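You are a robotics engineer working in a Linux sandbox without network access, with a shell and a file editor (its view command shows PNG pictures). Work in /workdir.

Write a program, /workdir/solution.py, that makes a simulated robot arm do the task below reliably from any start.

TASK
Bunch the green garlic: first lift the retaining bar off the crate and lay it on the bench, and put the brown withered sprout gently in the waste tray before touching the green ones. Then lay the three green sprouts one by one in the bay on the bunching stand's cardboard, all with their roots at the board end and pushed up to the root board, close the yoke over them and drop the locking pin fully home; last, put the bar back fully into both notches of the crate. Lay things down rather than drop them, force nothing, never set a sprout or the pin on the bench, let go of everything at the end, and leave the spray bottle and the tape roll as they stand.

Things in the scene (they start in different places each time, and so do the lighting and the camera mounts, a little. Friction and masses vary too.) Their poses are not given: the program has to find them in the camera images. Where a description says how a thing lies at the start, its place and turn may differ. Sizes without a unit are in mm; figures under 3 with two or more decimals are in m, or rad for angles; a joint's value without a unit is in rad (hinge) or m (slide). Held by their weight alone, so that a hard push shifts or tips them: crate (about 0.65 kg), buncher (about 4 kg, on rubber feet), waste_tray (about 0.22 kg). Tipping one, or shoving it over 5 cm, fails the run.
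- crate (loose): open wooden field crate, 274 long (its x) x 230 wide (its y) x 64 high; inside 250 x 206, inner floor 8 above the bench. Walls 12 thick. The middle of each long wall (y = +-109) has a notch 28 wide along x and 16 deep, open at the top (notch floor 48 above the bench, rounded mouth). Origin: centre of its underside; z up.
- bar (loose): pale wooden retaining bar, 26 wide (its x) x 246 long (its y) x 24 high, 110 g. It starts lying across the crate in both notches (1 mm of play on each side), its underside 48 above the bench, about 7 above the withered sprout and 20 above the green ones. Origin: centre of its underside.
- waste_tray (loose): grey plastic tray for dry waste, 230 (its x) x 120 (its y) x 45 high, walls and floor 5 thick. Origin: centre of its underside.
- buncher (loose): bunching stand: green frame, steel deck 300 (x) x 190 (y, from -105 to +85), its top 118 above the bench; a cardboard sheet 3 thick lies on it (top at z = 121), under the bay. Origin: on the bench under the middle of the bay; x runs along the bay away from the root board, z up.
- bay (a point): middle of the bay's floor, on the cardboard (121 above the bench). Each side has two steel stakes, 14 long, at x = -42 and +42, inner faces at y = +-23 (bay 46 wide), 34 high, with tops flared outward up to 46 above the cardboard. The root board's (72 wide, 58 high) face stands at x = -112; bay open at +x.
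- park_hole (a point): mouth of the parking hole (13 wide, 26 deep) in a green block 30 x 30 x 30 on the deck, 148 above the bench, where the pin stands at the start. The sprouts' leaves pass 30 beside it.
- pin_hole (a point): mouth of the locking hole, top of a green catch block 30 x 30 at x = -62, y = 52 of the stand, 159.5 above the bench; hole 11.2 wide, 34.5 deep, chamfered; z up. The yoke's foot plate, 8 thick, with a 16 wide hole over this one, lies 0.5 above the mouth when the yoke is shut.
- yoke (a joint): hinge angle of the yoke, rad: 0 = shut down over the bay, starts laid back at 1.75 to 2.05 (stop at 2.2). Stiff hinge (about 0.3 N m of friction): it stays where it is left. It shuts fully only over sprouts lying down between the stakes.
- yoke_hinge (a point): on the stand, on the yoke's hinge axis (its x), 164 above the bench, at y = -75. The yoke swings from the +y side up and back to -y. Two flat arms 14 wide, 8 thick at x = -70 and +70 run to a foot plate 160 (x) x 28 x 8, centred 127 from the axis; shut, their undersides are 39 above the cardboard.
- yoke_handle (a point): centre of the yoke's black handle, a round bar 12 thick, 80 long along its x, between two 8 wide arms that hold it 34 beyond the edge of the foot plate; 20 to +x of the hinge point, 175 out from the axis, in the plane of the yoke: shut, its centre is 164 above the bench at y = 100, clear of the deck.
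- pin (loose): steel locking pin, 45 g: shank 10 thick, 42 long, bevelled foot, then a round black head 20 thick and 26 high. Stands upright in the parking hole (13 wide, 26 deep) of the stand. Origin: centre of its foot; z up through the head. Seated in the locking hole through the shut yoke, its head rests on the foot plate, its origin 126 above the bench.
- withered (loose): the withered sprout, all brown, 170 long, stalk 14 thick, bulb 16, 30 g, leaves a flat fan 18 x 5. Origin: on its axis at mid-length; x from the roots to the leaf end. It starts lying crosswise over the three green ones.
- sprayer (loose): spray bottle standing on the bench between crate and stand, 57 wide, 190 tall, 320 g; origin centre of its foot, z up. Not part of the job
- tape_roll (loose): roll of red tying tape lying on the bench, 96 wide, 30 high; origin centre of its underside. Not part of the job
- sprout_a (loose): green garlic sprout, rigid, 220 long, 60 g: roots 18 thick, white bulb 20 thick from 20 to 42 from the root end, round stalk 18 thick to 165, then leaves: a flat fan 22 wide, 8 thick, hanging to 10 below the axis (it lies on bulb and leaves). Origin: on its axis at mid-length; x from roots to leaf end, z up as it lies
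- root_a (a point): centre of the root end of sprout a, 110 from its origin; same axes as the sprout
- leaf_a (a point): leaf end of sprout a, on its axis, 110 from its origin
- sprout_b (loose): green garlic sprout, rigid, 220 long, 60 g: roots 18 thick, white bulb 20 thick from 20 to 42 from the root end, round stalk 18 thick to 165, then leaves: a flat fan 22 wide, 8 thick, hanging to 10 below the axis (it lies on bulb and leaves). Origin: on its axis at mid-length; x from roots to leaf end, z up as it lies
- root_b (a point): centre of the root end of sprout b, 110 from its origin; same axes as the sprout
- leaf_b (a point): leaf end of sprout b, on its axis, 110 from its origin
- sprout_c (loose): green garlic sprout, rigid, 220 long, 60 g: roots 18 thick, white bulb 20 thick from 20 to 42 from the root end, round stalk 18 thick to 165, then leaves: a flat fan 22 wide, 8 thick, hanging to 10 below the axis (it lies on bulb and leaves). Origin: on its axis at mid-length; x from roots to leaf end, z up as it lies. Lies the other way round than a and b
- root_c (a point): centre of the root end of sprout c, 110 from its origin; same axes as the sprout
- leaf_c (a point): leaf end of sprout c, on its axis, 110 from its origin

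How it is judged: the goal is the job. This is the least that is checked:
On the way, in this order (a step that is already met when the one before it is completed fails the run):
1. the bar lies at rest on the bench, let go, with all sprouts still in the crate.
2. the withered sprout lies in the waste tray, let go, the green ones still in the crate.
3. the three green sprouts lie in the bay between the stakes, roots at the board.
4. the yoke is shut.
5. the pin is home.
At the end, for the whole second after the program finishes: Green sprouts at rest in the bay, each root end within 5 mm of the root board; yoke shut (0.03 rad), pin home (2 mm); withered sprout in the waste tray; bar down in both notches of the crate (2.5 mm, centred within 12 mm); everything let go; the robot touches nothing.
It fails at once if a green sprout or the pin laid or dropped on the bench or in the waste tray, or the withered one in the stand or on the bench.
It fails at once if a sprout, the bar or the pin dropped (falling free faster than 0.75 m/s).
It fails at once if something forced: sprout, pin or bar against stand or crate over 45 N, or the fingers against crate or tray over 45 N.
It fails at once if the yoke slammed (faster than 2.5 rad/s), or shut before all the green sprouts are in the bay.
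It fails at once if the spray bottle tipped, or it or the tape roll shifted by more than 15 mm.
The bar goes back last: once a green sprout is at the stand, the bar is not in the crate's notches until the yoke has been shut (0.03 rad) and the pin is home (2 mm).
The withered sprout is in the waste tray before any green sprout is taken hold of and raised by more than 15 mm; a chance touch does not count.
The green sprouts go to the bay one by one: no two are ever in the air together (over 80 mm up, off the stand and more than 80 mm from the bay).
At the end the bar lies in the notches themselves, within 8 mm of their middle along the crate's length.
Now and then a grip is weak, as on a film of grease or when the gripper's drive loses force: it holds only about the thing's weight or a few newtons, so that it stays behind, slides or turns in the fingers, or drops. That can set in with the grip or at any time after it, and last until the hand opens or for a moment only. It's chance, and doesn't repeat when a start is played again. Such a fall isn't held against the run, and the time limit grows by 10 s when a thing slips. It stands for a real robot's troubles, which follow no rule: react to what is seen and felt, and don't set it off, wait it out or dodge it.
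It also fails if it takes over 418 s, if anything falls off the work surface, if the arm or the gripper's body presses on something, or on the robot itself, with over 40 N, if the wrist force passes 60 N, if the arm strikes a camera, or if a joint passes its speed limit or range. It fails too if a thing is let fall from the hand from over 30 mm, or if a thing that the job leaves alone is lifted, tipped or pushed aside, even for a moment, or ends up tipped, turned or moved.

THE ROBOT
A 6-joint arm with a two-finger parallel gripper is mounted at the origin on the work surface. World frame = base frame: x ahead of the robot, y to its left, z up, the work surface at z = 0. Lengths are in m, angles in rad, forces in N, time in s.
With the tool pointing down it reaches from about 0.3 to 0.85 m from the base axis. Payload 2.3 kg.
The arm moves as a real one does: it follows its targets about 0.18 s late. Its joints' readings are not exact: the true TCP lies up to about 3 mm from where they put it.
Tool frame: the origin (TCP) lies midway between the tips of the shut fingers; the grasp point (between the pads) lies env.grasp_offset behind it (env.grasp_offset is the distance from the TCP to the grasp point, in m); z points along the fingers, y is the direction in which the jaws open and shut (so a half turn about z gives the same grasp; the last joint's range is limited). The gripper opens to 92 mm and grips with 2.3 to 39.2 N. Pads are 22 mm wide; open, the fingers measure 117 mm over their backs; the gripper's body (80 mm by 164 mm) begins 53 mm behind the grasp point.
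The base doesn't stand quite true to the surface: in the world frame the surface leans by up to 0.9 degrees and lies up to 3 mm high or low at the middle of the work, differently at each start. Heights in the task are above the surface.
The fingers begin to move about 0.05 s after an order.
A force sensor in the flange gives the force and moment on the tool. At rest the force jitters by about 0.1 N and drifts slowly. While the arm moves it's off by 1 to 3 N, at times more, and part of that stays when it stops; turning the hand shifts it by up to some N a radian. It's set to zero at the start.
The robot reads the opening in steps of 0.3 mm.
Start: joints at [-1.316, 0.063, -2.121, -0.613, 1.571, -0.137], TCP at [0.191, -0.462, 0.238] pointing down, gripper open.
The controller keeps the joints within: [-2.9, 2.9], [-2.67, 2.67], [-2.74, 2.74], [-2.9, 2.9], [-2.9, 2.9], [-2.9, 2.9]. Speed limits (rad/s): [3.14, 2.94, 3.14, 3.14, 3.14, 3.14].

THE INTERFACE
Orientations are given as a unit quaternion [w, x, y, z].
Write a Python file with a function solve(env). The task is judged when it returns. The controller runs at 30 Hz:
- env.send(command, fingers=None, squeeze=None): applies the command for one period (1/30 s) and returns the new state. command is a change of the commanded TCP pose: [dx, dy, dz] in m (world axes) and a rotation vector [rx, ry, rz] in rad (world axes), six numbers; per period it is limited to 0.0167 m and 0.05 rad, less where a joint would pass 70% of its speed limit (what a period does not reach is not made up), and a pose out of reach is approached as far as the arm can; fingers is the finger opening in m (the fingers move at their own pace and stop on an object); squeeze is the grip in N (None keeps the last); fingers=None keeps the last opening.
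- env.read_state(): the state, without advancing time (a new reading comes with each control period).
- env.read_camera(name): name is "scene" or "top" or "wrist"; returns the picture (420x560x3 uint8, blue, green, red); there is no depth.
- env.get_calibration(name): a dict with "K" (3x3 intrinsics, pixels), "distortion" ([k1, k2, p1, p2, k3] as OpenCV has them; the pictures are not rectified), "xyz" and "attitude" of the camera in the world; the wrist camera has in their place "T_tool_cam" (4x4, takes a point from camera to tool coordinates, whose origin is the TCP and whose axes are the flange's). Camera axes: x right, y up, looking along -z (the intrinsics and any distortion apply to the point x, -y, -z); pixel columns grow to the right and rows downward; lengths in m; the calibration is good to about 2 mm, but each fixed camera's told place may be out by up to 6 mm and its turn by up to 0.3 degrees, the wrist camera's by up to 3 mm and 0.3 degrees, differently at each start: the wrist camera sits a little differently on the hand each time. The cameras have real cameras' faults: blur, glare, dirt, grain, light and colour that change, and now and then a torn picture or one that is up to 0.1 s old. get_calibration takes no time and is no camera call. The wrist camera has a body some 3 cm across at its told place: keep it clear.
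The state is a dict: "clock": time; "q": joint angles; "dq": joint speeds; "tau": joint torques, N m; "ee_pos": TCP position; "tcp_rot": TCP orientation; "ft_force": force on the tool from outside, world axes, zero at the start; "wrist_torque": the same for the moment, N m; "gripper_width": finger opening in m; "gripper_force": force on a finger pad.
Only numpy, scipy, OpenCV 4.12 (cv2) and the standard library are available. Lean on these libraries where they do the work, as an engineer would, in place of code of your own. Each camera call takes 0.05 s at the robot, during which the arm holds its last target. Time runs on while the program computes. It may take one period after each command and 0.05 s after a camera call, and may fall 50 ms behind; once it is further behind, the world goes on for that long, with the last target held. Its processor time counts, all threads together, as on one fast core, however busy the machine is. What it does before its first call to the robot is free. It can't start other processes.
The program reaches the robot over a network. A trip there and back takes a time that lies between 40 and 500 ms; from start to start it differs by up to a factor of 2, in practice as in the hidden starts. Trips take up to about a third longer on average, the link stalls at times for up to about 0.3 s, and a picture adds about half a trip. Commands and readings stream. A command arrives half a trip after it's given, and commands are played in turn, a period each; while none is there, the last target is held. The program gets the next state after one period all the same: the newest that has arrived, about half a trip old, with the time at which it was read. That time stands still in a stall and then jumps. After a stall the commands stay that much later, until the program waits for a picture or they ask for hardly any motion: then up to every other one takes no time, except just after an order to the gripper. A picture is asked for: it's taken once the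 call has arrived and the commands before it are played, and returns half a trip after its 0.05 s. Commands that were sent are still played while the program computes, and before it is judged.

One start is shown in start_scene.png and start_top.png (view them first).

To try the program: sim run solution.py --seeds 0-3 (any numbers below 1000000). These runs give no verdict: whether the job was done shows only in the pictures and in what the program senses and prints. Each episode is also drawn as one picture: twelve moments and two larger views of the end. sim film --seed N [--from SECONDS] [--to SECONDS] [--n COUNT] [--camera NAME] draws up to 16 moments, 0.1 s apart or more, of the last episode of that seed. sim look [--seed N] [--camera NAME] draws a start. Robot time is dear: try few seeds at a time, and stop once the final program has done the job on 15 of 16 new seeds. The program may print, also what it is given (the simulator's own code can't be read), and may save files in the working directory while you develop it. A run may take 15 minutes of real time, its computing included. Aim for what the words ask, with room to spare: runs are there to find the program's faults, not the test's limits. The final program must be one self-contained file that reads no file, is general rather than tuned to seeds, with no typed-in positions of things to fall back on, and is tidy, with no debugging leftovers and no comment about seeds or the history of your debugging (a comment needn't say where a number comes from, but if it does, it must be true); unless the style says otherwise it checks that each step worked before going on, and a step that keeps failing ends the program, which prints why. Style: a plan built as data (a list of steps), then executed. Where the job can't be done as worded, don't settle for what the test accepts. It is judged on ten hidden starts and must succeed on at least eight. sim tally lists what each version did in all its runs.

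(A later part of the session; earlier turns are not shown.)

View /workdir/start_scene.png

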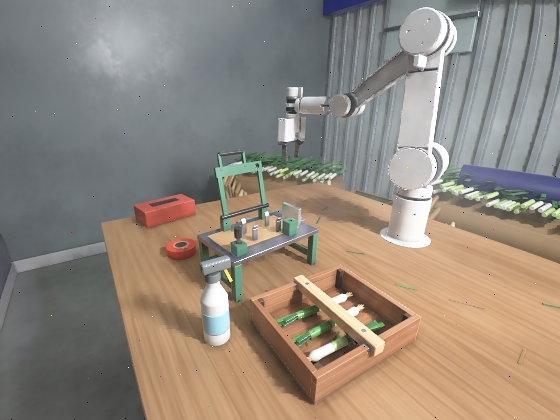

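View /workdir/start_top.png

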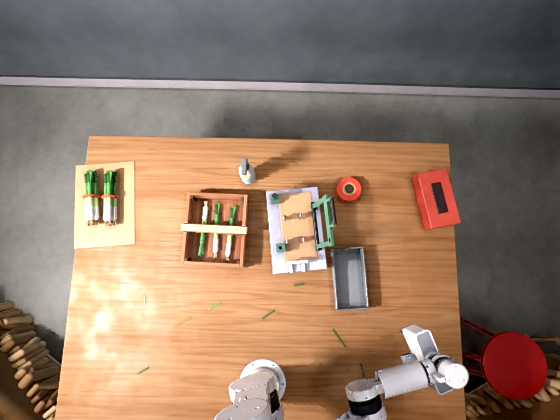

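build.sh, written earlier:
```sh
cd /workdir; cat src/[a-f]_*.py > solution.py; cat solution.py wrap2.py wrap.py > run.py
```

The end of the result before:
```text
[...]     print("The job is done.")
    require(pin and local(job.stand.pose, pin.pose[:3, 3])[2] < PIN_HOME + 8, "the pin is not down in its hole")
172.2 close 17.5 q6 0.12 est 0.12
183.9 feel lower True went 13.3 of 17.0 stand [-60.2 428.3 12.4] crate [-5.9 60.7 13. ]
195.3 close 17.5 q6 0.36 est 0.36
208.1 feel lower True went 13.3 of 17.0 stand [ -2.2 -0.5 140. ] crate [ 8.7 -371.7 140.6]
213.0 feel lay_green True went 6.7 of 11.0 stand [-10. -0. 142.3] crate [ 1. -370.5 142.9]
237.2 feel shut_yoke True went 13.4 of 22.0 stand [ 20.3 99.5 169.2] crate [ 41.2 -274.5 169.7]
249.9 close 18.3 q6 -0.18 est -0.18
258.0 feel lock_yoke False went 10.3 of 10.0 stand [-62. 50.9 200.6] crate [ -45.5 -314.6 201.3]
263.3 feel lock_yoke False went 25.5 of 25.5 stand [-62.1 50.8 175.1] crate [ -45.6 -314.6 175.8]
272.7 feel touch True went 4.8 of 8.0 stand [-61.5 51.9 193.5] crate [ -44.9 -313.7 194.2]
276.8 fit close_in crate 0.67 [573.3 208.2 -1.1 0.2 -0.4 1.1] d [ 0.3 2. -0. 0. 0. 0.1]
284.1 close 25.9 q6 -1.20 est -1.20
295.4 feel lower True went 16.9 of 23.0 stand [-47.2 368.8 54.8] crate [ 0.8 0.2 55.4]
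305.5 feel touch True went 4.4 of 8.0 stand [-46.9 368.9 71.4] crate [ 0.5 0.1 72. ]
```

```bash
cd /workdir && cat build.sh && wc -l src/*.py && cat src/a_geom.py src/d_robot.py; sim tally | tail -30
```

```bash
cd /workdir && cat src/e_job.py
```

```bash
cd /workdir && cat src/f_steps.py | head -420
```

```bash
cd /workdir && cat src/f_steps.py | tail -n +421; cat ed.py
```

```text
cd /workdir; cat src/[a-f]_*.py > solution.py; cat solution.py wrap2.py wrap.py > run.py
  164 src/a_geom.py
  154 src/b_models.py
  250 src/c_vision.py
  234 src/d_robot.py
  299 src/e_job.py
  448 src/f_steps.py
 1549 total
import itertools
from contextlib import suppress
from dataclasses import dataclass, field
from typing import Callable

import cv2
import numpy as np
from scipy.optimize import least_squares
from scipy.spatial.transform import Rotation

MM = 1e-3
UP = np.array([0.0, 0.0, 1.0])


class Failed(Exception):
    """A step did not work; the message says why."""


# ---------------------------------------------------------------- poses (4x4, metres)

def pose(xyz=(0, 0, 0), rotvec=(0, 0, 0)):
    T = np.eye(4)
    T[:3, :3] = Rotation.from_rotvec(rotvec).as_matrix()
    T[:3, 3] = xyz
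    return T


def quat_pose(xyz, quat):
    return pose(xyz, Rotation.from_quat(quat, scalar_first=True).as_rotvec())


def shift(x=0.0, y=0.0, z=0.0):
    """Translation given in mm."""
    return pose(np.array([x, y, z]) * MM)


def turn(axis, angle):
    return pose(rotvec=angle * np.eye(3)["xyz".index(axis)])


def apply(T, points):
    return np.asarray(points) @ T[:3, :3].T + T[:3, 3]


def local(T, point):
    """A world point in the frame T, in mm."""
    return apply(np.linalg.inv(T), point) / MM


def yaw_of(T):
    return np.arctan2(T[1, 0], T[0, 0])


def wrap(angle):
    return (angle + np.pi) % (2 * np.pi) - np.pi


def unit(v):
    return v / np.maximum(np.linalg.norm(v, axis=-1, keepdims=True), 1e-12)


# ---------------------------------------------------------------- shapes (given in mm)

def greenness(image):
    """From 0 to 1, for an image with a View's four channels."""
    return np.clip((image[..., 3] - 0.09) / 0.12, 0, 1)


def blueness(image):
    return np.log((image[..., 0] + 0.05) / (image[..., 2] + 0.05))


def greyness(image):
    """From 0, on the bench that fills most of the image, to 1 on what is neither red nor green."""
    blue = blueness(image)
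    return np.clip(3 * (1 - blue / min(np.median(blue), -0.15)) - 1, 0, 1) * (1 - greenness(image))


class Shape:
    """The edges and colours by which a thing is seen, and the boxes that it fills."""

    def __init__(self, spacing=5.0, channels=(1, 1, 1, 2), colour=greenness):
        self.spacing = spacing
        self.channels = np.float32(channels)    # weights of blue, green, red and hue at its edges
        self.colour = colour
        self.marks = np.zeros((0, 4))   # point, weight: above 0 where it has its colour, below 0 where not
        self.rows = np.zeros((0, 7))    # point, tangent, radius of a round body (0: sharp edge)
        self.boxes = []                 # (low corner, high corner)

    def line(self, a, b, radius=0.0):
        a, b = np.array(a, float), np.array(b, float)
        count = max(2, round(np.linalg.norm(b - a) / self.spacing))
        points = a + np.outer((np.arange(count) + 0.5) / count, b - a)
        for r in {radius, -radius}:
            rest = np.tile([*unit(b - a), r * MM], (count, 1))
            self.rows = np.vstack([self.rows, np.c_[points * MM, rest]])
        return self

    def rectangle(self, x, y, z):
        corners = [(x[0], y[0], z), (x[1], y[0], z), (x[1], y[1], z), (x[0], y[1], z)]
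        for a, b in zip(corners, corners[1:] + corners[:1]):
            self.line(a, b)
        return self

    def circle(self, centre, radius, count=16):
        angle = np.linspace(0, 2 * np.pi, count, endpoint=False)
        c, s, zero = np.cos(angle), np.sin(angle), np.zeros(count)
        points = (np.array(centre) + radius * np.c_[c, s, zero]) * MM
        self.rows = np.vstack([self.rows, np.c_[points, -s, c, zero, zero]])
        return self

    def mark(self, xs, y, z, weight):
        self.marks = np.vstack([self.marks, [(x * MM, y * MM, z * MM, weight) for x in xs]])
        return self

    def solid(self, x, y, z):
        self.boxes.append(tuple(np.array([x, y, z], float).T * MM))
        return self

    def block(self, x, y, z):
        return self.solid(x, y, z).rectangle(x, y, z[1])

    def outline(self, eye):
        """Edge points and tangents as seen from `eye` (in the shape's frame)."""
        points, tangents, radius = self.rows[:, :3], self.rows[:, 3:6], self.rows[:, 6:]
        return points + radius * unit(np.cross(tangents, points - eye)), tangents

    def hides(self, eye, points, grow=-0.4 * MM):
        """Which points have one of the boxes between them and the eye."""
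        hidden = np.zeros(len(points), bool)
        ray = points - eye + 1e-12
        for low, high in self.boxes:
            t = np.stack([(low - grow - eye) / ray, (high + grow - eye) / ray])
            enter, leave = t.min(0).max(1), t.max(0).min(1)
            hidden |= (enter < leave) & (enter < 1) & (leave > 0)
        return hidden

    def covers(self, points, margin=0.0):
        """Which points lie within the shape's ground plan."""
        corners = np.reshape(self.boxes, (-1, 3))[:, :2]
        return ((points[:, :2] > corners.min(0) - margin)
                & (points[:, :2] < corners.max(0) + margin)).all(1)

    def distance(self, points):
        """Distance of each point from the nearest box, negative inside one."""
        gaps = np.stack([np.maximum(low - points, points - high) for low, high in self.boxes])
        return (np.linalg.norm(np.maximum(gaps, 0), axis=2) + np.minimum(gaps.max(2), 0)).min(0)


def around(centre, half):
    return centre - half, centre + half


@dataclass(eq=False)
class Thing:
    shape: Shape
    pose: np.ndarray

    def at(self, x=0.0, y=0.0, z=0.0):
        return self.pose @ shift(x, y, z)

    def contains(self, point, margin=0.0):
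        return self.shape.covers(local(self.pose, point)[None] * MM, margin)[0]


# ---------------------------------------------------------------- the arm

RATE = 30
DOWN = turn("x", np.pi)         # the tool pointing down, its x along the parent frame's x
HALF_TURN = turn("z", np.pi)
WIDE_OPEN = 92 * MM
WRIST_OFFSET = 0.069            # the tool lies this far beside the plane of the arm
WRIST_HEIGHT = 0.22             # from the TCP back to the link that carries the wrist
FOREARM_LENGTH = 0.211          # of that link
SHOULDER_HEIGHT = 0.276
WRIST_RANGE = 2.87              # of the last joint
BUMP = 25.0                     # a force (N) that no free move should meet


def base_angle(T):
    x, y = apply(T, (0, 0, -WRIST_HEIGHT))[:2]
    return np.arctan2(y, x) - np.arcsin(WRIST_OFFSET / max(np.hypot(x, y), 0.1))


def wrist_angle(T):
    """The last joint's angle for a tool pose that points roughly down."""
    return -Rotation.from_matrix((turn("z", -base_angle(T)) @ T @ DOWN)[:3, :3]).as_euler("YXZ")[2]


def reachable(T, spare=0.0):
    """Whether the arm can take a pose without being stretched out, folded up or at a stop."""
    x, y, z = apply(T, (0, 0, -WRIST_HEIGHT))
    stretch = np.hypot(np.hypot(x, y) - FOREARM_LENGTH, z - SHOULDER_HEIGHT)
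    return abs(wrist_angle(T)) < WRIST_RANGE - spare and np.hypot(x, y) > 0.30 and 0.16 < stretch < 0.65


def within_reach(T):
    """The pose itself or the nearest on its way out from the base, or in to it, that is in reach."""
    outward = unit(T[:3, 3] * (1, 1, 0))
    options = (pose(d * outward) @ T @ flip
               for d in sorted(np.arange(-0.15, 0.16, 0.03), key=abs) for flip in (np.eye(4), HALF_TURN))
    return next(filter(reachable, options), T)


def lifted(T, mm):
    return shift(z=mm) @ T


def backed(T, height):
    """A tool pose drawn back along the fingers, up to a world height."""
    return T @ pose(min(0.0, (height - T[2, 3]) / T[2, 2]) * UP)


class Line:
    """The straight way between two tool poses, turning the way the wrist's range allows."""

    def __init__(self, start, goal):
        ends = []
        for T in (start, goal):
            yaw = base_angle(T) - wrist_angle(T)
            tilt = Rotation.from_matrix((turn("z", -yaw) @ T @ DOWN)[:3, :3]).as_rotvec()
            ends.append(np.r_[T[:3, 3], yaw, tilt])
        self.start, self.change = ends[0], ends[1] - ends[0]
        self.length, self.angle = np.linalg.norm(self.change[:3]), np.linalg.norm(self.change[3:])

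    def at(self, share):
        v = self.start + share * self.change
        return pose(v[:3], v[3] * UP) @ pose(rotvec=v[4:]) @ DOWN


def timing(duration):
    """Progress from 0 to 1, a value a period, with a soft start and stop."""
    ramp = np.hanning(int(min(0.55, 0.15 + duration) * RATE) + 2)[1:-1]
    progress = np.cumsum(np.convolve(np.ones(int(duration * RATE) + 1), ramp))
    return progress / progress[-1]


class Robot:
    def __init__(self, env):
        self.env = env
        self.cameras = {name: Camera(env.get_calibration(name)) for name in ("top", "wrist")}
        self.state = env.read_state()
        self.history = [self.state]
        self.target = self.pose
        self.squeeze = 0.0
        self.held_width = None      # the opening at which the fingers hold a thing, if they do

    @property
    def pose(self):
        return quat_pose(self.state["ee_pos"], self.state["tcp_rot"])

    @property
    def width(self):
        return self.state["gripper_width"]

    @property
    def force(self):
        return self.recent("ft_force", 3).mean(0)

    @property
    def firm(self):
        """Whether the fingers press about as hard as they were told to."""
        return self.recent("gripper_force", 4).min() > 0.7 * self.squeeze

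    @property
    def behind(self):
        return self.target[:3, 3] - self.state["ee_pos"]

    def recent(self, key, count):
        return np.array([state[key] for state in self.history[-count:]])

    def step(self, target=None, **gripper):
        """One control period."""
        target = self.target if target is None else target
        spin = Rotation.from_matrix(target[:3, :3] @ self.target[:3, :3].T).as_rotvec()
        self.state = self.env.send(np.r_[target[:3, 3] - self.target[:3, 3], spin], **gripper)
        self.target = target
        if self.state["clock"] > self.history[-1]["clock"]:
            self.history = self.history[-30:] + [self.state]
        if self.held_width is not None and self.width < self.held_width / 2:
            self.held_width = None
            raise Failed("it slipped out of the fingers")

    def wait(self, seconds):
        for _ in range(round(seconds * RATE)):
            self.step()

    def follow(self, targets):
        """Send poses, one a period; back off if the hand runs into something."""
        calm = self.force
        for target in targets:
            self.step(target)
            if np.linalg.norm(self.force - calm) > BUMP:
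                before = self.history[-min(6, len(self.history))]
                back = Line(self.target, quat_pose(before["ee_pos"], before["tcp_rot"]))
                for share in timing(max(back.length / 0.15, back.angle)):
                    self.step(back.at(share))
                raise Failed("the hand ran into something")

    def move(self, goal, speed=0.25):
        line = Line(self.target, goal)
        if line.length > 0.01 * MM or line.angle > 1e-4:
            self.follow(map(line.at, timing(max(line.length / speed, line.angle / 1.1))))

    def settle(self, patience=2.5):
        """Wait until the arm stands at its target; returns whether it got there."""
        for _ in range(round(patience * RATE)):
            self.step()
            still = np.ptp(self.recent("q", 5), axis=0).max() < 0.001
            if still and np.linalg.norm(self.behind) < 0.4 * MM:
                return True
        return False

    def go(self, goal, speed=0.25):
        """Move and come to rest; if the arm is held back, stop pushing."""
        self.move(goal, speed)
        if not self.settle() and np.linalg.norm(self.behind) > MM:
            self.move(self.pose, 0.05)
            raise Failed("the hand is held back")

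    def feel(self, direction, distance, limit=3.5, lead=1.3):
        """Creep up to `distance` mm along a direction until the force against it passes `limit`;
        returns whether it did. The arm is stiff and its news come late, so the target is never
        more than `lead` mm ahead of where the arm was last seen."""
        start, calm = self.target, self.recent("ft_force", 6).mean(0)
        gone, moved_at = 0.0, self.state["clock"]
        while True:
            behind, idle = self.behind @ direction / MM, self.state["clock"] - moved_at
            if gone < distance and behind < lead:
                gone, moved_at = min(gone + lead / 9, distance), self.state["clock"]
            elif gone >= distance and behind < 0.2 and idle > 0.3:
                return False
            if (calm - self.force) @ direction > limit or idle > 1.5:
                self.step(pose(-max(behind, 0) * MM * direction) @ self.target)
                self.wait(0.4)
                return True
            self.step(pose(gone * MM * direction) @ start)

    def fingers(self, opening):
        """Move the fingers to an opening, and wait for them."""
        self.held_width = None
        self.step(fingers=opening, squeeze=10.0)
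        for _ in range(round(1.5 * RATE)):
            self.step()
            if abs(self.width - opening) < MM:
                break

    def close(self, width, squeeze):
        """Take hold of something `width` mm thick."""
        self.squeeze = squeeze
        self.step(fingers=0.0, squeeze=squeeze)
        for _ in range(2 * RATE):
            self.step()
            if self.firm or self.width < width * MM / 2:
                break
        if abs(self.width / MM - width) > 4:
            raise Failed(f"the fingers closed to {self.width / MM:.0f} mm, not {width} mm")
        self.held_width = self.width

    def look(self, name="wrist", shots=1):
        """A view, with the arm at rest."""
        picture = np.median([self.env.read_camera(name) for _ in range(shots)], axis=0)
        self.step()
        if name == "wrist":
            return View(self.cameras[name], picture, self.pose, self.width)
        return View(self.cameras[name], picture)


def box_skin(x, y, z, spacing=11):
    """Points (m) on the faces of a box given in mm."""
    axes = [np.linspace(a, b, int(np.ceil((b - a) / spacing)) + 1) for a, b in (x, y, z)]
    points = np.array(list(itertools.product(*axes)))
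    return points[np.isin(points[:, 0], x) | np.isin(points[:, 1], y) | np.isin(points[:, 2], z)] * MM


HAND = np.vstack([box_skin((-40, 40), (-82, 82), (-172, -64.5)),      # body
                  box_skin((40, 86), (-18, 18), (-185, -130)),        # camera
                  box_skin((-35, 35), (-35, 35), (-285, -172))])      # wrist
FOREARM = box_skin((-255, 0), (-45, 45), (-42, 42), spacing=15)       # from the wrist to the base


def arm_points(T, opening):
    """World points on the hand and on the link that carries it."""
    fingers = [box_skin(*np.round(np.array(box).T / MM, 3)) for box in finger_shape(opening).boxes]
    return np.vstack([apply(T, np.vstack([HAND, *fingers])),
                      apply(pose(apply(T, (0, 0, -WRIST_HEIGHT)), base_angle(T) * UP), FOREARM)])


def clearance(points, things, enough=30 * MM):
    """The least distance from the points to the things, counted up to `enough`."""
    least = enough
    for thing in things:
        inside = apply(np.linalg.inv(thing.pose), points)
        corners = np.reshape(thing.shape.boxes, (-1, 3))
        near = ((inside > corners.min(0) - enough) & (inside < corners.max(0) + enough)).all(1)
        if near.any():
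            least = min(least, thing.shape.distance(inside[near]).min())
    return least
versions 1-3: 5 runs
version 4, run.py: 1 runs, on seeds 0; peak wrist force 0 N, highest fall 0 mm, largest shift of a thing to be left alone 0 mm
version 5, run.py: 1 runs, on seeds 0; peak wrist force 63 N, highest fall 0 mm, largest shift of a thing to be left alone 0 mm
version 6, run2.py: 1 runs, on seeds 0; peak wrist force 25 N, highest fall 0 mm, largest shift of a thing to be left alone 0 mm
version 7, run2.py: 1 runs, on seeds 0; peak wrist force 25 N, highest fall 0 mm, largest shift of a thing to be left alone 0 mm
version 8, run.py: 3 runs, on seeds 1-3; peak wrist force 33 N, highest fall 0 mm, largest shift of a thing to be left alone 0 mm
version 9, run.py: 3 runs, on seeds 2-3,18; peak wrist force 15 N, highest fall 0 mm, largest shift of a thing to be left alone 0 mm
version 10, run2.py: 1 runs, on seeds 4; peak wrist force 16 N, highest fall 176 mm, largest shift of a thing to be left alone 0 mm
version 11, run2.py: 1 runs, on seeds 5; peak wrist force 16 N, highest fall 108 mm, largest shift of a thing to be left alone 0 mm
version 12, run2.py: 1 runs, on seeds 6; peak wrist force 20 N, highest fall 94 mm, largest shift of a thing to be left alone 0 mm
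version 13, run2.py: 1 runs, on seeds 7; peak wrist force 1 N, highest fall 0 mm, largest shift of a thing to be left alone 0 mm
version 14, run2.py: 1 runs, on seeds 7; peak wrist force 14 N, highest fall 42 mm, largest shift of a thing to be left alone 0 mm
version 15, run.py: 1 runs, on seeds 3; peak wrist force 18 N, highest fall 1 mm, largest shift of a thing to be left alone 0 mm
The program as it stands hasn't run.
```

```text

# ---------------------------------------------------------------- the job's state and skills

ALL_ROUND = np.arange(-np.pi, np.pi, 0.05)
HALF_ROUND = np.arange(-np.pi / 2, np.pi / 2, 0.05)
WORKSPACE = shift(x=550)            # the middle of what the arm can reach ahead of it
QUARTER = turn("z", np.pi / 2)
FLAT = (5, 5, 0, 0, 0, 0.02)        # freedom of a thing that can only have slid
TRAVEL_HEIGHTS = (0.12, 0.17, 0.235, 0.30, 0.39)
SPARE = 0.05                        # rad of the wrist's range that a choice of grip leaves unused
FINGERTIP_SLACK = 7                 # mm: fingertips that would be lower stop on the bench first
HOVER = 50                          # mm above a thing's place, from where the way is straight down


def require(condition, complaint):
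    if not condition:
        raise Failed(complaint)


@dataclass(frozen=True)
class Grip:
    """A way to take a rod."""
    rod: Rod
    along: float    # mm from its centre of weight
    lean: float     # of the hand, round the rod
    pitch: float    # of the hand, along the rod
    flip: float     # 0 or a half turn of the hand

    @property
    def cost(self):
        return abs(self.along) / 30 + 2 * abs(self.lean) + 5 * abs(self.pitch)

    @property
    def taking(self):
        """The tool pose in the rod's frame."""
        return turn("x", self.lean) @ self.holding

    @property
    def holding(self):
        """The same without the lean: a round rod is laid down alike however it was taken."""
        return (shift(self.rod.balance + self.along) @ turn("y", self.pitch)
                @ shift(z=-self.rod.depth) @ turn("z", self.flip) @ DOWN)


def same_line(a, b):
    """Whether two rods are found in the same place."""
    ends = [local(a.pose, b.at(x)[:3, 3]) for x in (-50, 50)]
    return max(np.linalg.norm(end[1:]) for end in ends) < 9


class Job:
    """The robot, and what is known about the things."""

    def __init__(self, env):
        self.robot = Robot(env)
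        self.stand = self.yoke = self.crate = self.tray = self.bottle = None
        self.yoke_angle = 1.9
        self.seated_bar = None  # where it lies at the start
        self.bar = None         # where it lies, while it is out of the crate
        self.lock = None        # the locking hole, once the yoke is shut
        self.waiting = []       # the green sprouts last seen in the crate
        self.bay = []           # the green sprouts laid so far
        self.held = None        # (shape, pose in the tool frame)
        self.astray = None      # a world point near which the present step's thing was lost
        self.taken_from = None  # the pose at which the present step's thing was last taken
        self.placed = None      # the pose at which the present step's thing was let go

    @property
    def obstacles(self):
        return [t for t in (self.stand, self.yoke, self.crate, self.tray, self.bottle, self.bar) if t]

    def hinge(self, angle):
        return self.stand.at(*HINGE) @ turn("x", angle)

    def room(self, T, opening, ignore=()):
        """The hand's clearance from the things; negative if it is in one, or in the bench."""
        points = arm_points(T, opening)
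        if local(self.crate.pose, points)[:, 2].min() < -FINGERTIP_SLACK:
            return -1.0
        return clearance(points, [t for t in self.obstacles if t not in ignore])

    def room_down_to(self, T, opening, ignore=()):
        """The hand's least clearance on its way down to a pose."""
        hover = lifted(T, HOVER)
        way = [T, lifted(T, HOVER / 2), *(backed(hover, hover[2, 3] + h) for h in np.arange(0, 0.22, 0.03))]
        return min(self.room(P, opening, ignore) for P in way)

    def route(self, start, goal, opening):
        """The lowest clear way up, across and down to a pose, or None."""
        load = self.held and apply(self.held[1], box_skin(*np.array(self.held[0].boxes[0]).T / MM))

        def clear(a, b, gap, across):
            line = Line(a, b)
            for share in np.linspace(0, 1, int(max(line.length / 0.02, line.angle / 0.15)) + 2):
                T = line.at(share)
                if self.room(T, opening) < gap:
                    return False
                if across and self.held and clearance(apply(T, load), self.obstacles) < 20 * MM:
                    return False
            return True

        at_ends = min(self.room(T, opening) for T in (start, goal)) - 2 * MM
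        lowest = max(min(start[2, 3], TRAVEL_HEIGHTS[-1]), goal[2, 3])
        heights = (lowest, *(h for h in TRAVEL_HEIGHTS if h > lowest))
        for gap, height in itertools.product((min(12 * MM, at_ends), min(0, at_ends)), heights):
            up, over = backed(start, height), backed(goal, height)
            ways = [[up, over]]
            if self.held and height == TRAVEL_HEIGHTS[2]:       # round the front, not over the yoke
                ways.append([up, self.before_stand(up), self.before_stand(over), over])
            for way in ways:
                if (all(map(reachable, way[1:])) and clear(over, goal, gap, False)
                        and all(clear(a, b, gap, True) for a, b in zip(way, way[1:]))):
                    return way + [goal]
        return None

    def before_stand(self, T):
        """A pose drawn toward the robot until it is in front of the stand."""
        return pose((min(0, max(self.stand.pose[0, 3] - 0.21, 0.33) - T[0, 3]), 0, 0)) @ T

    def travel(self, goal, opening=None, rest=True):
        """Go to a pose by a clear way, setting the fingers' opening on the way."""
        robot = self.robot
        way = self.route(robot.target, goal, max(robot.width, opening or 0))
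        require(way and reachable(goal), "there is no clear way for the hand")
        robot.move(way[0])
        if opening is not None:
            robot.step(fingers=opening, squeeze=10.0)
        for T in way[1:]:
            robot.move(T)
        if rest:
            robot.go(goal)
        if opening is not None:
            robot.fingers(opening)

    def view_from(self, T):
        self.travel(within_reach(T), WIDE_OPEN)
        return self.robot.look()

    def touch(self, T, reserve=5):
        """Press the shut fingertips on a level surface expected at `T`: how much higher it is (mm)."""
        T = min((T, T @ HALF_TURN), key=lambda P: abs(wrist_angle(P)))
        self.travel(lifted(T, 30), 0.0, rest=False)
        self.robot.go(lifted(T, reserve), 0.05)
        touched = self.robot.feel(-UP, 2 * reserve, lead=0.9)
        higher = (self.robot.pose[2, 3] - T[2, 3]) / MM
        self.robot.move(lifted(T, 30), 0.1)
        require(touched, "the fingertips felt nothing where a surface should be")
        return higher

    def grips(self, rod, thing):
        """The ways to take a rod that leave the hand room, best first."""
        opening = (rod.width + 14) * MM
        leans = (0,) if rod is BAR else (0, 0.17, -0.17, 0.35, -0.35, 0.55, -0.55)
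        alongs = [x for x in (0, 15, -15, 30, -30, 45, -45, 58, -58) if abs(x) < 0.55 * rod.bands[-1]]
        neighbours = [t for t in self.bay + self.waiting if not same_line(t, thing)]
        options = itertools.product(alongs, leans, (0, 0.3, -0.3), (0, np.pi))
        for grip in sorted((Grip(rod, *option) for option in options), key=lambda grip: grip.cost):
            T = thing.pose @ grip.taking
            if (reachable(T, SPARE) and self.room(T, opening, [thing]) > MM
                    and clearance(arm_points(T, opening), neighbours) > -3 * MM
                    and self.room_down_to(T, opening, [thing]) > MM):
                yield grip

    def pick(self, thing, grip):
        """Take a rod and lift it clear."""
        robot, rod, T = self.robot, grip.rod, thing.pose @ grip.taking
        self.travel(lifted(T, HOVER), (rod.width + 14) * MM, rest=False)
        if self.astray is None:
            robot.go(T, 0.06)
        else:
            robot.go(lifted(T, 16), 0.06)
            robot.feel(-UP, 16.5, lead=1.8)
        self.taken_from, self.astray, self.placed = thing.pose, T[:3, 3], None
        self.waiting = [t for t in self.waiting if not same_line(t, thing)]
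        if rod is BAR:
            self.bar = None
        robot.close(rod.width, rod.squeeze)
        require(robot.firm, "the grip is weak")
        self.held = rod.shape, np.linalg.inv(grip.holding)
        robot.move(lifted(T, HOVER), 0.1)
        may_go_back = rod is BAR or self.crate.contains(T[:3, 3])
        require(robot.firm or not may_go_back, "the grip has gone weak")

    def check_hold(self, rod):
        """See that the rod still lies across the fingers; a small turn is undone by laying it down."""
        view = self.robot.look()
        expected = view.carrier @ self.held[1]
        things = [Thing(rod.shape, expected @ turn("y", pitch)) for pitch in (0, 0.2, -0.2)]
        require(any(fit(thing, [view], (2, 1.5, 2, 0, 0.1, 0.005)) > 0.3 for thing in things),
                f"the {rod.name} has turned in the fingers")

    def tool_for(self, place):
        """The tool pose that holds the thing in the hand at `place`."""
        return place @ np.linalg.inv(self.held[1])

    def lower(self, rod, place, limit=3.5):
        """Bring the held rod down until it rests; returns how far above `place` that is (mm).
        It goes by feel from where empty fingers would still clear a rod that has slipped out."""
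        T, reserve = self.tool_for(place), rod.depth + rod.width / 2 - 1
        self.robot.go(lifted(T, reserve), 0.06)
        self.robot.feel(-UP, reserve + 4, limit, lead=1.6)
        return (self.robot.pose[2, 3] - T[2, 3]) / MM

    def release(self, gap=8):
        """Open the fingers by `gap` mm and lift them away."""
        robot = self.robot
        self.placed = robot.pose @ self.held[1]
        self.held, self.astray = None, self.placed[:3, 3]
        robot.fingers(robot.width + gap * MM)
        robot.wait(0.2)
        robot.move(lifted(robot.target, HOVER), 0.1)

    def likeliest(self, rod, guesses, views, known):
        """Fit each guess at a rod's pose to the views: (merit, thing) for the best that can be true."""
        others = [self.stand, self.yoke, self.tray, self.crate]
        found = [(0.0, None)]
        for thing in guesses:
            agree = refine(thing, rod, views, others, tilted=True)
            axis = apply(thing.pose, np.outer(np.linspace(-75, 75, 16), (MM, 0, 0)))
            lowest = min(clearance(axis, others), local(self.crate.pose, axis)[:, 2].min() * MM)
            if lowest > 2 * MM and not any(same_line(t, thing) for t in known):
                agree *= min(1.0, np.mean([view.sees(axis, others) for view in views]) / 0.7)
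                found.append((agree + colour_match(thing, views) / 2 - abs(thing.pose[2, 0]) / 5, thing))
        return max(found, key=lambda entry: entry[0])

    def look_closely(self, rod, rough, known):
        """Measure a rod near a rough pose in all three dimensions, from both of its sides."""
        views = [self.view_over(rough, side) for side in (-45, 45)]
        guesses = [thing for _, thing in search(views[1:], rod.shape, rough, (0.03, 0.035),
                                                np.arange(-0.4, 0.41, 0.04), 2 * MM, count=2)]
        guesses += [Thing(rod.shape, rough @ shift(z=z) @ turn("y", pitch))
                    for z, pitch in itertools.product((0, -10, 10), (0, -0.15, 0.15))]
        return self.likeliest(rod, guesses, views, known)

    def look_for(self, rod, known=()):
        """Find a rod that has gone astray, however it lies; `known` are other rods."""
        for last in (self.placed, self.taken_from):
            if last is not None and np.linalg.norm(last[:2, 3] - self.astray[:2]) < 25 * MM:
                merit, thing = self.look_closely(rod, last, known)
                if merit > 0.62:
                    return thing
                break
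        centre = np.r_[self.astray[:2], self.crate.pose[2, 3]]
        above = pose(centre * np.clip(np.hypot(*centre[:2]), 0.4, 0.65) / np.hypot(*centre[:2]))
        views = [self.view_from(above @ shift(x, y, 395) @ DOWN) for x, y in ((-45, -50), (15, 50))]
        guesses = [thing for view in views for height in (rod.height + 4, 55, CARDBOARD + 20)
                   for _, thing in search([view], rod.shape, pose(centre) @ shift(z=height),
                                          (0.13, 0.2), ALL_ROUND, 3 * MM, count=5)]
        merit, thing = self.likeliest(rod, guesses, views, known)
        if merit > 0.3:
            merit, thing = self.look_closely(rod, thing.pose, known)
        require(merit > 0.45, f"the {rod.name} cannot be found")
        return thing

    def view_over(self, place, side=0):
        """A view along a rod, from as low as there is room."""
        level = pose(place[:3, 3], yaw_of(place) * UP)
        for height in (175, 225, 275, 325, 385):
            T = min((P @ shift(-15, 0, height) @ DOWN for P in (level @ shift(y=side),
                                                                level @ shift(y=side) @ HALF_TURN)),
                    key=lambda T: abs(wrist_angle(T)))
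            if self.room(within_reach(T), WIDE_OPEN) > 15 * MM:
                break
        return self.view_from(T)

    def look_at(self, rod, place, span=(0.02, 0.02), yaws=np.arange(-0.3, 0.31, 0.03), view=None,
                least=0.65):
        """Find a rod that should be lying at about `place`."""
        view = view or self.view_over(place)
        found = [(score + refine(thing, rod, [view]), thing)
                 for score, thing in search([view], rod.shape, place, span, yaws, 1.5 * MM, count=2)]
        merit, thing = max(found, key=lambda entry: entry[0])
        require(merit > least, f"the {rod.name} is not where it should be")
        return thing

    def see_greens(self, view):
        """Note the green sprouts that lie flat in the crate."""
        found = search([view], GREEN.shape, self.crate.at(z=CRATE_FLOOR + GREEN.height),
                       (0.06, 0.095), ALL_ROUND, 2 * MM, count=3 - len(self.bay))
        self.waiting = [t for score, t in found if score > 0.58 and refine(t, GREEN, [view]) > 0.35]

    def recover(self):
        """After a failure: set down whatever is still in the hand, and get the hand clear."""
        robot = self.robot
        if self.held:
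            self.astray = robot.pose[:3, 3]
        if self.held and robot.held_width:
            with suppress(Failed):
                robot.settle()
                if self.taken_from is not None:
                    x, y, z = (robot.target - self.taken_from)[:3, 3] / MM
                    if np.hypot(x, y) < 25 and z > 8:
                        robot.go(lifted(robot.target, 8 - z), 0.06)
                robot.feel(-UP, 100, lead=1.8)
        self.held = None
        robot.fingers(min(robot.width + 8 * MM, WIDE_OPEN))
        robot.move(lifted(robot.target, HOVER), 0.1)
        if not robot.settle():
            robot.target = robot.pose
```

```text

# ---------------------------------------------------------------- the steps

def survey(job):
    """Find the large things roughly, from the overhead camera and from the hand held high."""
    robot = job.robot
    top = robot.look("top", shots=3)
    robot.move(backed(robot.target, 0.42))
    robot.move(WORKSPACE @ shift(z=530) @ DOWN, 0.3)
    robot.wait(1.5)
    robot.target = robot.pose
    views = [top, robot.look()]
    for view in views:
        view.balance()
    found = []
    for shape, yaws in ((STAND, ALL_ROUND), (BARRED_CRATE, HALF_ROUND), (TRAY, HALF_ROUND)):
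        (_, thing), = search(views, shape, WORKSPACE, (0.24, 0.5), yaws, 4 * MM, found)
        found.append(thing)
    job.stand, job.crate, job.tray = found
    between = pose((job.stand.pose[:3, 3] + job.crate.pose[:3, 3]) / 2)
    job.bottle = find_bottle(views, between, (0.3, 0.15), found)
    job.yoke = Thing(YOKE, job.hinge(job.yoke_angle))


def close_in(thing, view, freedom, others=()):
    """Correct a rough pose by a search of the neighbourhood, then by a fit."""
    (_, near), = search([view], thing.shape, thing.pose, (0.03, 0.03), np.arange(-0.1, 0.11, 0.02), 2 * MM)
    thing.pose = near.pose
    return fit(thing, [view], freedom, others)


def measure_yoke(job, views, angles):
    """The yoke's angle, from the best of several first guesses."""
    tries = []
    for angle in angles:
        yoke = Thing(YOKE, job.hinge(angle))
        tries.append((fit(yoke, views, (0, 0, 0, 0.08, 0, 0), reaches=(8, 4, 2)), yoke))
    agree, job.yoke = max(tries, key=lambda entry: entry[0])
    require(agree > 0.3, "the yoke cannot be made out")
    hinged = np.linalg.inv(job.hinge(0)) @ job.yoke.pose
    job.yoke_angle = np.arctan2(hinged[2, 1], hinged[1, 1])


def measure_stand(job):
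    """The tray, the stand and its yoke; looking with the hand turned also calibrates its camera."""
    stand = job.stand
    over_tray = job.view_from(job.tray.at(0, -25, 395) @ DOWN)
    views = [job.view_from(stand.at(0, 10, 395) @ turn("z", -np.pi / 2) @ DOWN)]
    close_in(stand, views[0], FLAT)
    views += [job.view_from(stand.at(x, 30, 275) @ turn("z", yaw) @ DOWN)
              for x, yaw in ((-50, 0), (20, 0), (20, np.pi / 2))]
    agree = fit(stand, views, (5, 5, 3, 0.003, 0.003, 0.02), reaches=(8, 6, 4, 2.5, 2), calibrate=True)
    require(agree > 0.5, "the stand cannot be made out")
    measure_yoke(job, [over_tray, *views[:3]], np.arange(1.7, 2.21, 0.05))
    job.tray.pose = on_bench(job, job.tray.pose)
    require(close_in(job.tray, over_tray, FLAT, [stand, job.yoke]) > 0.35
            and colour_match(job.tray, [over_tray]) > 0.2, "the tray cannot be made out")
    stand.pose = lifted(stand.pose, job.touch(stand.at(0, 15, CARDBOARD) @ DOWN, reserve=6))
    job.yoke.pose = job.hinge(job.yoke_angle)
    job.tray.pose = on_bench(job, job.tray.pose)


def on_bench(job, T):
    """A pose laid flat on the plane on which the stand rests."""
    relative = np.linalg.inv(job.stand.pose) @ T
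    return job.stand.pose @ pose(relative[:3, 3] * (1, 1, 0), yaw_of(relative) * UP)


def measure_crate(job):
    crate = job.crate
    crate.pose = on_bench(job, crate.pose)
    views = [job.view_from(crate.at(-20, 0, 255) @ DOWN)]
    close_in(crate, views[0], FLAT)
    views.append(job.view_from(crate.at(0, 0, 220) @ QUARTER @ DOWN))
    require(fit(crate, views, (3, 3, 4, 0.002, 0.002, 0.02)) > 0.4, "the crate cannot be made out")
    job.seated_bar = job.look_at(BAR, notches(job), view=views[1])
    top = job.seated_bar.at(z=BAR.height) @ DOWN
    higher = job.touch(top, reserve=6)
    crate.shape, crate.pose = CRATE, lifted(crate.pose, higher)
    job.seated_bar.pose = lifted(job.seated_bar.pose, higher)


def notches(job):
    """The pose of the bar when it is seated."""
    return job.crate.at(z=NOTCH_FLOOR + BAR.height) @ QUARTER


def first(options, complaint):
    for option in options:
        return option
    raise Failed(complaint)


def take(job, rod, thing):
    """Pick up a rod whose ends may go either way."""
    options = list(itertools.islice(job.grips(rod, thing), 2))
    require(options, f"there is no room to take the {rod.name}")
    job.pick(thing, min(options, key=lambda g: g.cost + 0.1 * abs(wrist_angle(thing.pose @ g.taking))))


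def easier_way_round(job, place):
    return min((place, place @ HALF_TURN), key=lambda P: abs(wrist_angle(job.tool_for(P))))


def clear_bar(job):
    bar = job.seated_bar if job.astray is None else job.look_for(BAR)
    ends = [bar.at(x)[:3, 3] for x in (-123, 123)]
    if all(local(job.crate.pose, end)[2] < BAR.height + 6 and not job.crate.contains(end) for end in ends):
        job.placed = bar.pose
        return
    take(job, BAR, bar)
    spots = [easier_way_round(job, job.crate.at(x, y, BAR.height) @ QUARTER)
             for x, y in itertools.product((-205, 205), (20, 70, 120, -30))]
    skin = box_skin((-123, 123), (-13, 13), (-12, 12))
    spot = first((P for P in spots if np.hypot(*P[:2, 3]) > 0.35 and reachable(job.tool_for(P))
                  and clearance(apply(P, skin), job.obstacles) > 25 * MM),
                 "there is no free spot for the bar")
    job.travel(lifted(job.tool_for(spot), HOVER))
    job.check_hold(BAR)
    job.lower(BAR, spot)
    job.release(gap=14)


def bar_is_on_bench(job):
    x, y, z = local(job.crate.pose, job.placed[:3, 3])
    require(z < BAR.height + 12, "the bar is not down on the bench")
    yaw = yaw_of(np.linalg.inv(job.crate.pose) @ job.placed)
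    job.bar = job.look_at(BAR, job.crate.at(x, y, BAR.height) @ turn("z", yaw), least=1.0)


def discard_withered(job):
    if job.astray is None:
        on_greens = job.crate.at(z=CRATE_FLOOR + 19 + WITHERED.width / 2) @ QUARTER
        crosswise = np.arange(-0.6, 0.61, 0.04)
        view = job.view_over(on_greens)
        job.see_greens(view)
        thing = job.look_at(WITHERED, on_greens, (0.04, 0.06), np.r_[crosswise, crosswise + np.pi], view)
    else:
        thing = job.look_for(WITHERED, job.waiting)
    ends = [thing.at(x)[:3, 3] for x in (-80, 80)]
    if all(job.tray.contains(end) and local(job.tray.pose, end)[2] < 25 for end in ends):
        return
    take(job, WITHERED, thing)
    places = [easier_way_round(job, job.tray.at(x, y, TRAY_FLOOR + WITHERED.height) @ turn("x", lean))
              for x, y, lean in itertools.product((0, -12), (0, -12, 12, -22, 22), (0, 0.14, -0.14, 0.28))]

    def merit(place):
        T = job.tool_for(place)
        gap = job.room_down_to(T, 24 * MM, [job.tray])
        return min(gap, 20 * MM) + min(job.room(T, 24 * MM), 7 * MM) - 2 * MM * abs(place[2, 1])

    place = max(places, key=merit)
    job.travel(lifted(job.tool_for(place), HOVER))
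    job.check_hold(WITHERED)
    job.lower(WITHERED, place)
    job.release()


def withered_is_in_tray(job):
    inside = job.tray.at(z=TRAY_FLOOR + WITHERED.height)
    view = job.view_over(inside)
    yaws = np.arange(-0.6, 0.61, 0.04)
    thing = job.look_at(WITHERED, inside, (0.03, 0.045), np.r_[yaws, yaws + np.pi], view, least=0.4)

    on_it, all_over = (np.median(blueness(view.flatten(place, half, 2 * MM)[0]))
                       for place, half in ((thing.pose, (0.06, 0.004)), (inside, (0.09, 0.04))))
    require(on_it < all_over - 0.12,
            "the withered sprout is not in the tray")


def bay_grips(job, sprout, place):
    """The grips that can bring a sprout to `place`, the fingers coming down between the stakes."""
    for grip in itertools.islice(job.grips(GREEN, sprout), 8):
        here, there = sprout.pose @ grip.taking, place @ grip.holding
        if reachable(there, SPARE) and abs(grip.along) <= 15 and not grip.pitch:
            yield grip.cost + 0.1 * (abs(wrist_angle(here)) + abs(wrist_angle(there))), sprout, grip


def shift_in_crate(job, sprout, place):
    """Lay a sprout in the crate so that it can be taken afresh, by a grip that brings it to `place`.
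    The last joint has too little range to turn a sprout end for end from every position."""
    take(job, GREEN, sprout)
    skin = box_skin((-110, 110), (-11, 11), (0, 1))
    angles = sorted(np.arange(-0.6, 0.61, 0.05), key=abs)
    spots = (job.crate.at(0, y, CRATE_FLOOR + GREEN.height) @ turn("z", angle + end)
             for angle in angles for y in (0, 30, -30, 60, -60) for end in (0, np.pi))

    def serves(spot):
        return (reachable(job.tool_for(spot), SPARE) and job.room(job.tool_for(spot), 34 * MM) > MM
                and clearance(apply(spot, skin), [job.crate, *job.waiting]) > 8 * MM
                and any(reachable(place @ grip, 2 * SPARE) and reachable(spot @ grip, 3 * SPARE)
                        for grip in (DOWN, HALF_TURN @ DOWN)))

    spot = first(filter(serves, spots), "the sprout cannot be turned round")
    job.travel(lifted(job.tool_for(spot), HOVER), rest=False)
    job.lower(GREEN, spot)
    job.release(gap=14)
    sprout = job.look_at(GREEN, spot)
    job.astray = None
    return sprout


def lies_in_slot(job, sprout, side, height):
    root, stalk = (local(job.stand.pose, sprout.at(x)[:3, 3]) for x in (-90, 45))
    return root[0] < min(stalk[0], -60) and all(
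        abs(p[1] - side) < 6.5 and abs(p[2] - CARDBOARD - height) < 6 for p in (root, stalk))


def push_to_board(job, sprout):
    """Push a sprout that lies in the bay up to the root board, with the back of a finger."""
    tip = local(job.stand.pose, sprout.at(110)[:3, 3])[0]
    T = job.stand.at(tip + 18, 0, CARDBOARD + 4) @ QUARTER @ DOWN
    job.travel(lifted(T, HOVER), 0.0, rest=False)
    job.robot.go(lifted(T, 20), 0.06)
    job.robot.feel(-UP, 20, lead=2)
    job.robot.feel(-job.stand.pose[:3, 0], tip - BOARD_X - 220 + 14)
    job.robot.move(pose(3 * MM * job.stand.pose[:3, 0]) @ job.robot.target, 0.02)
    job.robot.move(lifted(job.robot.target, HOVER), 0.1)


def lay_green(job, side, height, lean):
    """Lay a sprout `side` mm from the bay's middle, its axis `height` mm above the cardboard.
    The hand leans away from the yoke, which also lifts a fingertip over the sprout beside it."""
    robot = job.robot
    place = job.stand.at(BOARD_X + 110, side, CARDBOARD + height) @ turn("x", -lean)
    if job.astray is None:
        job.see_greens(job.view_from(job.crate.at(-15, 0, 205) @ DOWN))
        if not job.waiting:
            job.astray = job.crate.pose[:3, 3]
    sprouts = job.waiting if job.astray is None else [job.look_for(GREEN, job.bay + job.waiting)]
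    if lies_in_slot(job, sprouts[0], side, height):
        push_to_board(job, sprouts[0])
        return
    choices = [option for sprout in sprouts for option in bay_grips(job, sprout, place)]
    if not choices:
        choices = list(bay_grips(job, shift_in_crate(job, sprouts[0], place), place))
    require(choices, "no grip brings the sprout into the bay")
    _, sprout, grip = min(choices, key=lambda option: option[0])
    job.pick(sprout, grip)

    short = place @ shift(x=6)
    job.travel(lifted(job.tool_for(short), HOVER + 5))
    job.check_hold(GREEN)
    require(job.lower(GREEN, short) < 8, "the sprout does not go down between the stakes")
    robot.go(lifted(robot.target, 1), 0.01)
    toward_board = -job.stand.pose[:3, 0]
    robot.feel(toward_board, 11)
    robot.move(lifted(pose(-0.3 * MM * toward_board) @ robot.target, -0.5))
    job.release(gap=4)


def green_is_in_bay(job, side, height, lean):
    view = job.view_from(job.stand.at(-25, 15, 280) @ DOWN)
    sprout = Thing(GREEN.shape, job.stand.at(BOARD_X + 110, side, CARDBOARD + height))
    agree = refine(sprout, GREEN, [view], [job.stand])
    require(agree > 0.4 and colour_match(sprout, [view]) > 0.25 and lies_in_slot(job, sprout, side, height),
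            "the sprout is not in its place between the stakes")
    require(local(job.stand.pose, sprout.at(-110)[:3, 3])[0] < BOARD_X + 3.5, "the root is not at the board")
    job.bay.append(sprout)


def shut_yoke(job):
    """Draw the handle forward between loose fingers, then press it down with the fingertips."""
    robot = job.robot

    def at_handle(angle, above):
        handle = local(job.stand.pose, apply(job.hinge(angle), np.array(HANDLE) * MM))
        return job.stand.at(*handle) @ shift(z=above) @ DOWN

    def swing(goal, above):
        start = job.yoke_angle
        robot.follow(at_handle(start + share * (goal - start), above)
                     for share in timing(abs(goal - start) / 0.45))
        robot.settle()
        job.yoke_angle, job.yoke.pose = goal, job.hinge(goal)

    if job.yoke_angle > 0.85:
        job.travel(at_handle(job.yoke_angle, 35), 50 * MM, rest=False)
        robot.go(at_handle(job.yoke_angle, -11), 0.06)
        robot.fingers(17 * MM)
        swing(0.7, -11)
        robot.fingers(34 * MM)
        robot.move(at_handle(job.yoke_angle, 30), 0.1)
    job.travel(at_handle(job.yoke_angle, 30), 0.0, rest=False)
    if job.yoke_angle > 0.1:
        robot.go(at_handle(job.yoke_angle, 10), 0.05)
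        swing(0.07, 6)
    else:
        robot.go(at_handle(0.1, 6), 0.05)
    robot.feel(-UP, 22, limit=5.0)
    job.yoke_angle = (local(job.stand.pose, robot.pose[:3, 3])[2] - HINGE[2] - 6) / HANDLE[1]
    job.yoke.pose = job.hinge(job.yoke_angle)
    robot.move(lifted(robot.target, 30), 0.1)


def yoke_is_shut(job):
    felt = job.yoke_angle
    view = job.view_from(job.stand.at(-10, 30, 290) @ DOWN)
    measure_yoke(job, [view], np.arange(0, 1.0, 0.08))
    require(abs(felt) < 0.015 and job.yoke_angle < 0.05, "the yoke is not down on its block")
    job.yoke_angle, job.yoke.pose = 0.0, job.hinge(0.0)


def standing_pin(job, view, hole, heights):
    """The pin, if it stands in a hole with its foot near one of the heights."""
    tries = []
    for height in heights:
        pin = Thing(PIN, job.stand.at(*hole[:2], height))
        freedom = (0.7, 0.7, 3 * (len(heights) > 1), 0.02, 0.02, 0)
        agree = fit(pin, [view], freedom, [job.stand, job.yoke], reaches=(8, 5, 3, 2))
        rim = apply(pin.pose, Shape().circle((0, 0, PIN_LENGTH), 8).rows[None, :, :3])
        tries.append((agree * (greenness(view.sample(view.project(rim))).mean() < 0.25), pin))
    agree, pin = max(tries, key=lambda entry: entry[0])
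    return pin if agree > 0.35 else None


def pin_in_lock(job):
    view = job.view_from(job.stand.at(PIN_HOLE[0] - 10, PIN_HOLE[1], 245) @ DOWN)
    return view, standing_pin(job, view, PIN_HOLE, np.arange(PIN_HOME, PIN_HOLE[2] + 10, 7))


def lock_yoke(job):
    robot, stand = job.robot, job.stand
    view, pin = pin_in_lock(job)
    if job.lock is None or pin is None:
        lock = Thing(LOCK, stand.at(*PIN_HOLE))
        require(fit(lock, [view], (2, 2, 0, 0, 0, 0)) > 0.4, "the locking hole cannot be made out")
        job.lock = lock
        view = job.view_from(stand.at(PARK_HOLE[0] - 15, PARK_HOLE[1], 222) @ DOWN)
        pin = standing_pin(job, view, PARK_HOLE, [PIN_PARKED])
        require(pin, "the pin stands in neither hole")
    elif local(stand.pose, pin.pose[:3, 3])[2] < PIN_HOME + 4:
        return

    grip = stand.at(*local(stand.pose, pin.at(z=PIN_LENGTH - 20)[:3, 3])) @ DOWN
    job.travel(lifted(grip, 35), 36 * MM, rest=False)
    robot.go(grip, 0.05)
    robot.close(19, 25)
    job.held = PIN, np.linalg.inv(grip) @ pin.pose
    view = robot.look()
    require(robot.firm, "the grip is weak")
    pin = Thing(PIN, stand.at(*local(stand.pose, pin.pose[:3, 3])))
    fit(pin, [view], (1, 1.5, 0, 0.001, 0.02, 0), [stand, job.yoke], reaches=(8, 5, 3, 2))
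    job.held = PIN, np.linalg.inv(view.carrier) @ pin.pose

    def over_hole(x, y, z):
        return job.tool_for(job.lock.at(x, y, z))

    robot.move(lifted(grip, PIN_HOLE[2] + 24 - local(stand.pose, pin.pose[:3, 3])[2]), 0.1)
    robot.move(over_hole(0, 0, 24), 0.2)
    rings = [(r * np.cos(a), r * np.sin(a)) for r in (1.3, 2.5) for a in np.arange(6) * np.pi / 3]
    for x, y in [(0, 0), *rings]:
        robot.go(over_hole(x, y, 3), 0.04)
        if not robot.feel(-UP, 10, limit=6.0):
            break
        robot.move(over_hole(x, y, 3), 0.03)
    else:
        raise Failed("the pin does not enter the hole")
    robot.feel(-UP, PIN_HOLE[2] - 7 - PIN_HOME - 1, limit=8.0, lead=2.2)
    job.release(gap=12)


def pin_is_home(job):
    _, pin = pin_in_lock(job)
    require(pin and local(job.stand.pose, pin.pose[:3, 3])[2] < PIN_HOME + 8, "the pin is not down in its hole")
    higher = job.touch(job.stand.at(*PIN_HOLE[:2], PIN_HOME + PIN_LENGTH) @ DOWN, reserve=4)
    require(abs(higher) < 1.5, "the pin is not home")


def replace_bar(job):
    view = job.view_from(job.crate.at(0, 0, 220) @ QUARTER @ DOWN)
    require(close_in(job.crate, view, FLAT) > 0.3, "the crate cannot be made out")
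    job.bar = job.look_at(BAR, job.bar.pose) if job.astray is None else job.look_for(BAR)
    take(job, BAR, job.bar)
    seat = easier_way_round(job, notches(job))
    job.travel(lifted(job.tool_for(seat), HOVER))
    job.check_hold(BAR)
    for across in (0, 2.5, -2.5, 5, -5):
        if job.lower(BAR, seat @ shift(y=across), limit=8.0) < 5:
            break
        job.robot.move(lifted(job.tool_for(seat @ shift(y=across)), 19), 0.05)
    job.release(gap=14)


def bar_is_seated(job):
    view = job.view_from(job.crate.at(0, 0, 220) @ QUARTER @ DOWN)
    fit(job.crate, [view], FLAT)
    bar = job.look_at(BAR, notches(job), view=view)
    ends = np.array([local(notches(job), bar.at(x)[:3, 3]) for x in (-109, 109)])
    require(np.abs(ends[:, 1]).max() < 3, "the bar is not in both notches")
    require(abs(ends[:, 0].mean()) < 7, "the bar is not centred")
    higher = job.touch(notches(job) @ shift(z=BAR.height) @ DOWN, reserve=4)
    require(higher < 1.0, "the bar is not fully down")
    job.robot.go(lifted(job.robot.target, HOVER), 0.1)


# ---------------------------------------------------------------- the plan

@dataclass(frozen=True)
class Step:
    name: str
    action: Callable
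    check: Callable = None      # None: the action checks its own result
    arguments: dict = field(default_factory=dict)
    tries: int = 5


PLAN = [
    Step("find the stand, crate, tray and bottle", survey),
    Step("measure the stand", measure_stand, tries=2),
    Step("measure the crate", measure_crate, tries=2),
    Step("lay the bar on the bench", clear_bar, bar_is_on_bench),
    Step("put the withered sprout in the tray", discard_withered, withered_is_in_tray),
    Step("lay the first green sprout", lay_green, green_is_in_bay, dict(side=-12.5, height=10, lean=0.14)),
    Step("lay the second green sprout", lay_green, green_is_in_bay, dict(side=12.5, height=10, lean=0.2)),
    Step("lay the third green sprout", lay_green, green_is_in_bay, dict(side=0, height=24, lean=0.0)),
    Step("shut the yoke", shut_yoke, yoke_is_shut),
    Step("put the pin home", lock_yoke, pin_is_home),
    Step("put the bar back", replace_bar, bar_is_seated),
]
```

```text


def run(job, step):
    """Do a step until its check passes; raises Failed when its tries are used up."""
    job.astray = job.taken_from = job.placed = None
    for attempt in range(1, step.tries + 1):
        try:
            step.action(job, **step.arguments)
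            if step.check:
                step.check(job, **step.arguments)
            return
        except Failed as failure:
            print(f"{job.robot.state['clock']:6.1f} s  {step.name}, try {attempt}: {failure}")
            job.recover()
            if attempt == step.tries:
                raise


def solve(env):
    job = Job(env)
    for step in PLAN:
        try:
            run(job, step)
        except Failed as failure:
            print(f"Stopped: could not {step.name}: {failure}")
            return
        print(f"{job.robot.state['clock']:6.1f} s  done: {step.name}")
    print("The job is done.")
def sub(s,a,b):
    assert a in s,a
    return s.replace(a,b)
def between(s,a,b,new):
    i=s.index(a); j=s.index(b,i); return s[:i]+new+s[j:]
class F:
    def __init__(s,n):
        import glob; s.p=glob.glob('/workdir/src/%s_*'%n)[0]; s.t=open(s.p).read()
    def __enter__(s): return s
    def __exit__(s,e,*a):
        if not e: open(s.p,'w').write(s.t)
    def sub(s,a,b): s.t=sub(s.t,a,b)
    def between(s,a,b,n): s.t=between(s.t,a,b,n)
```

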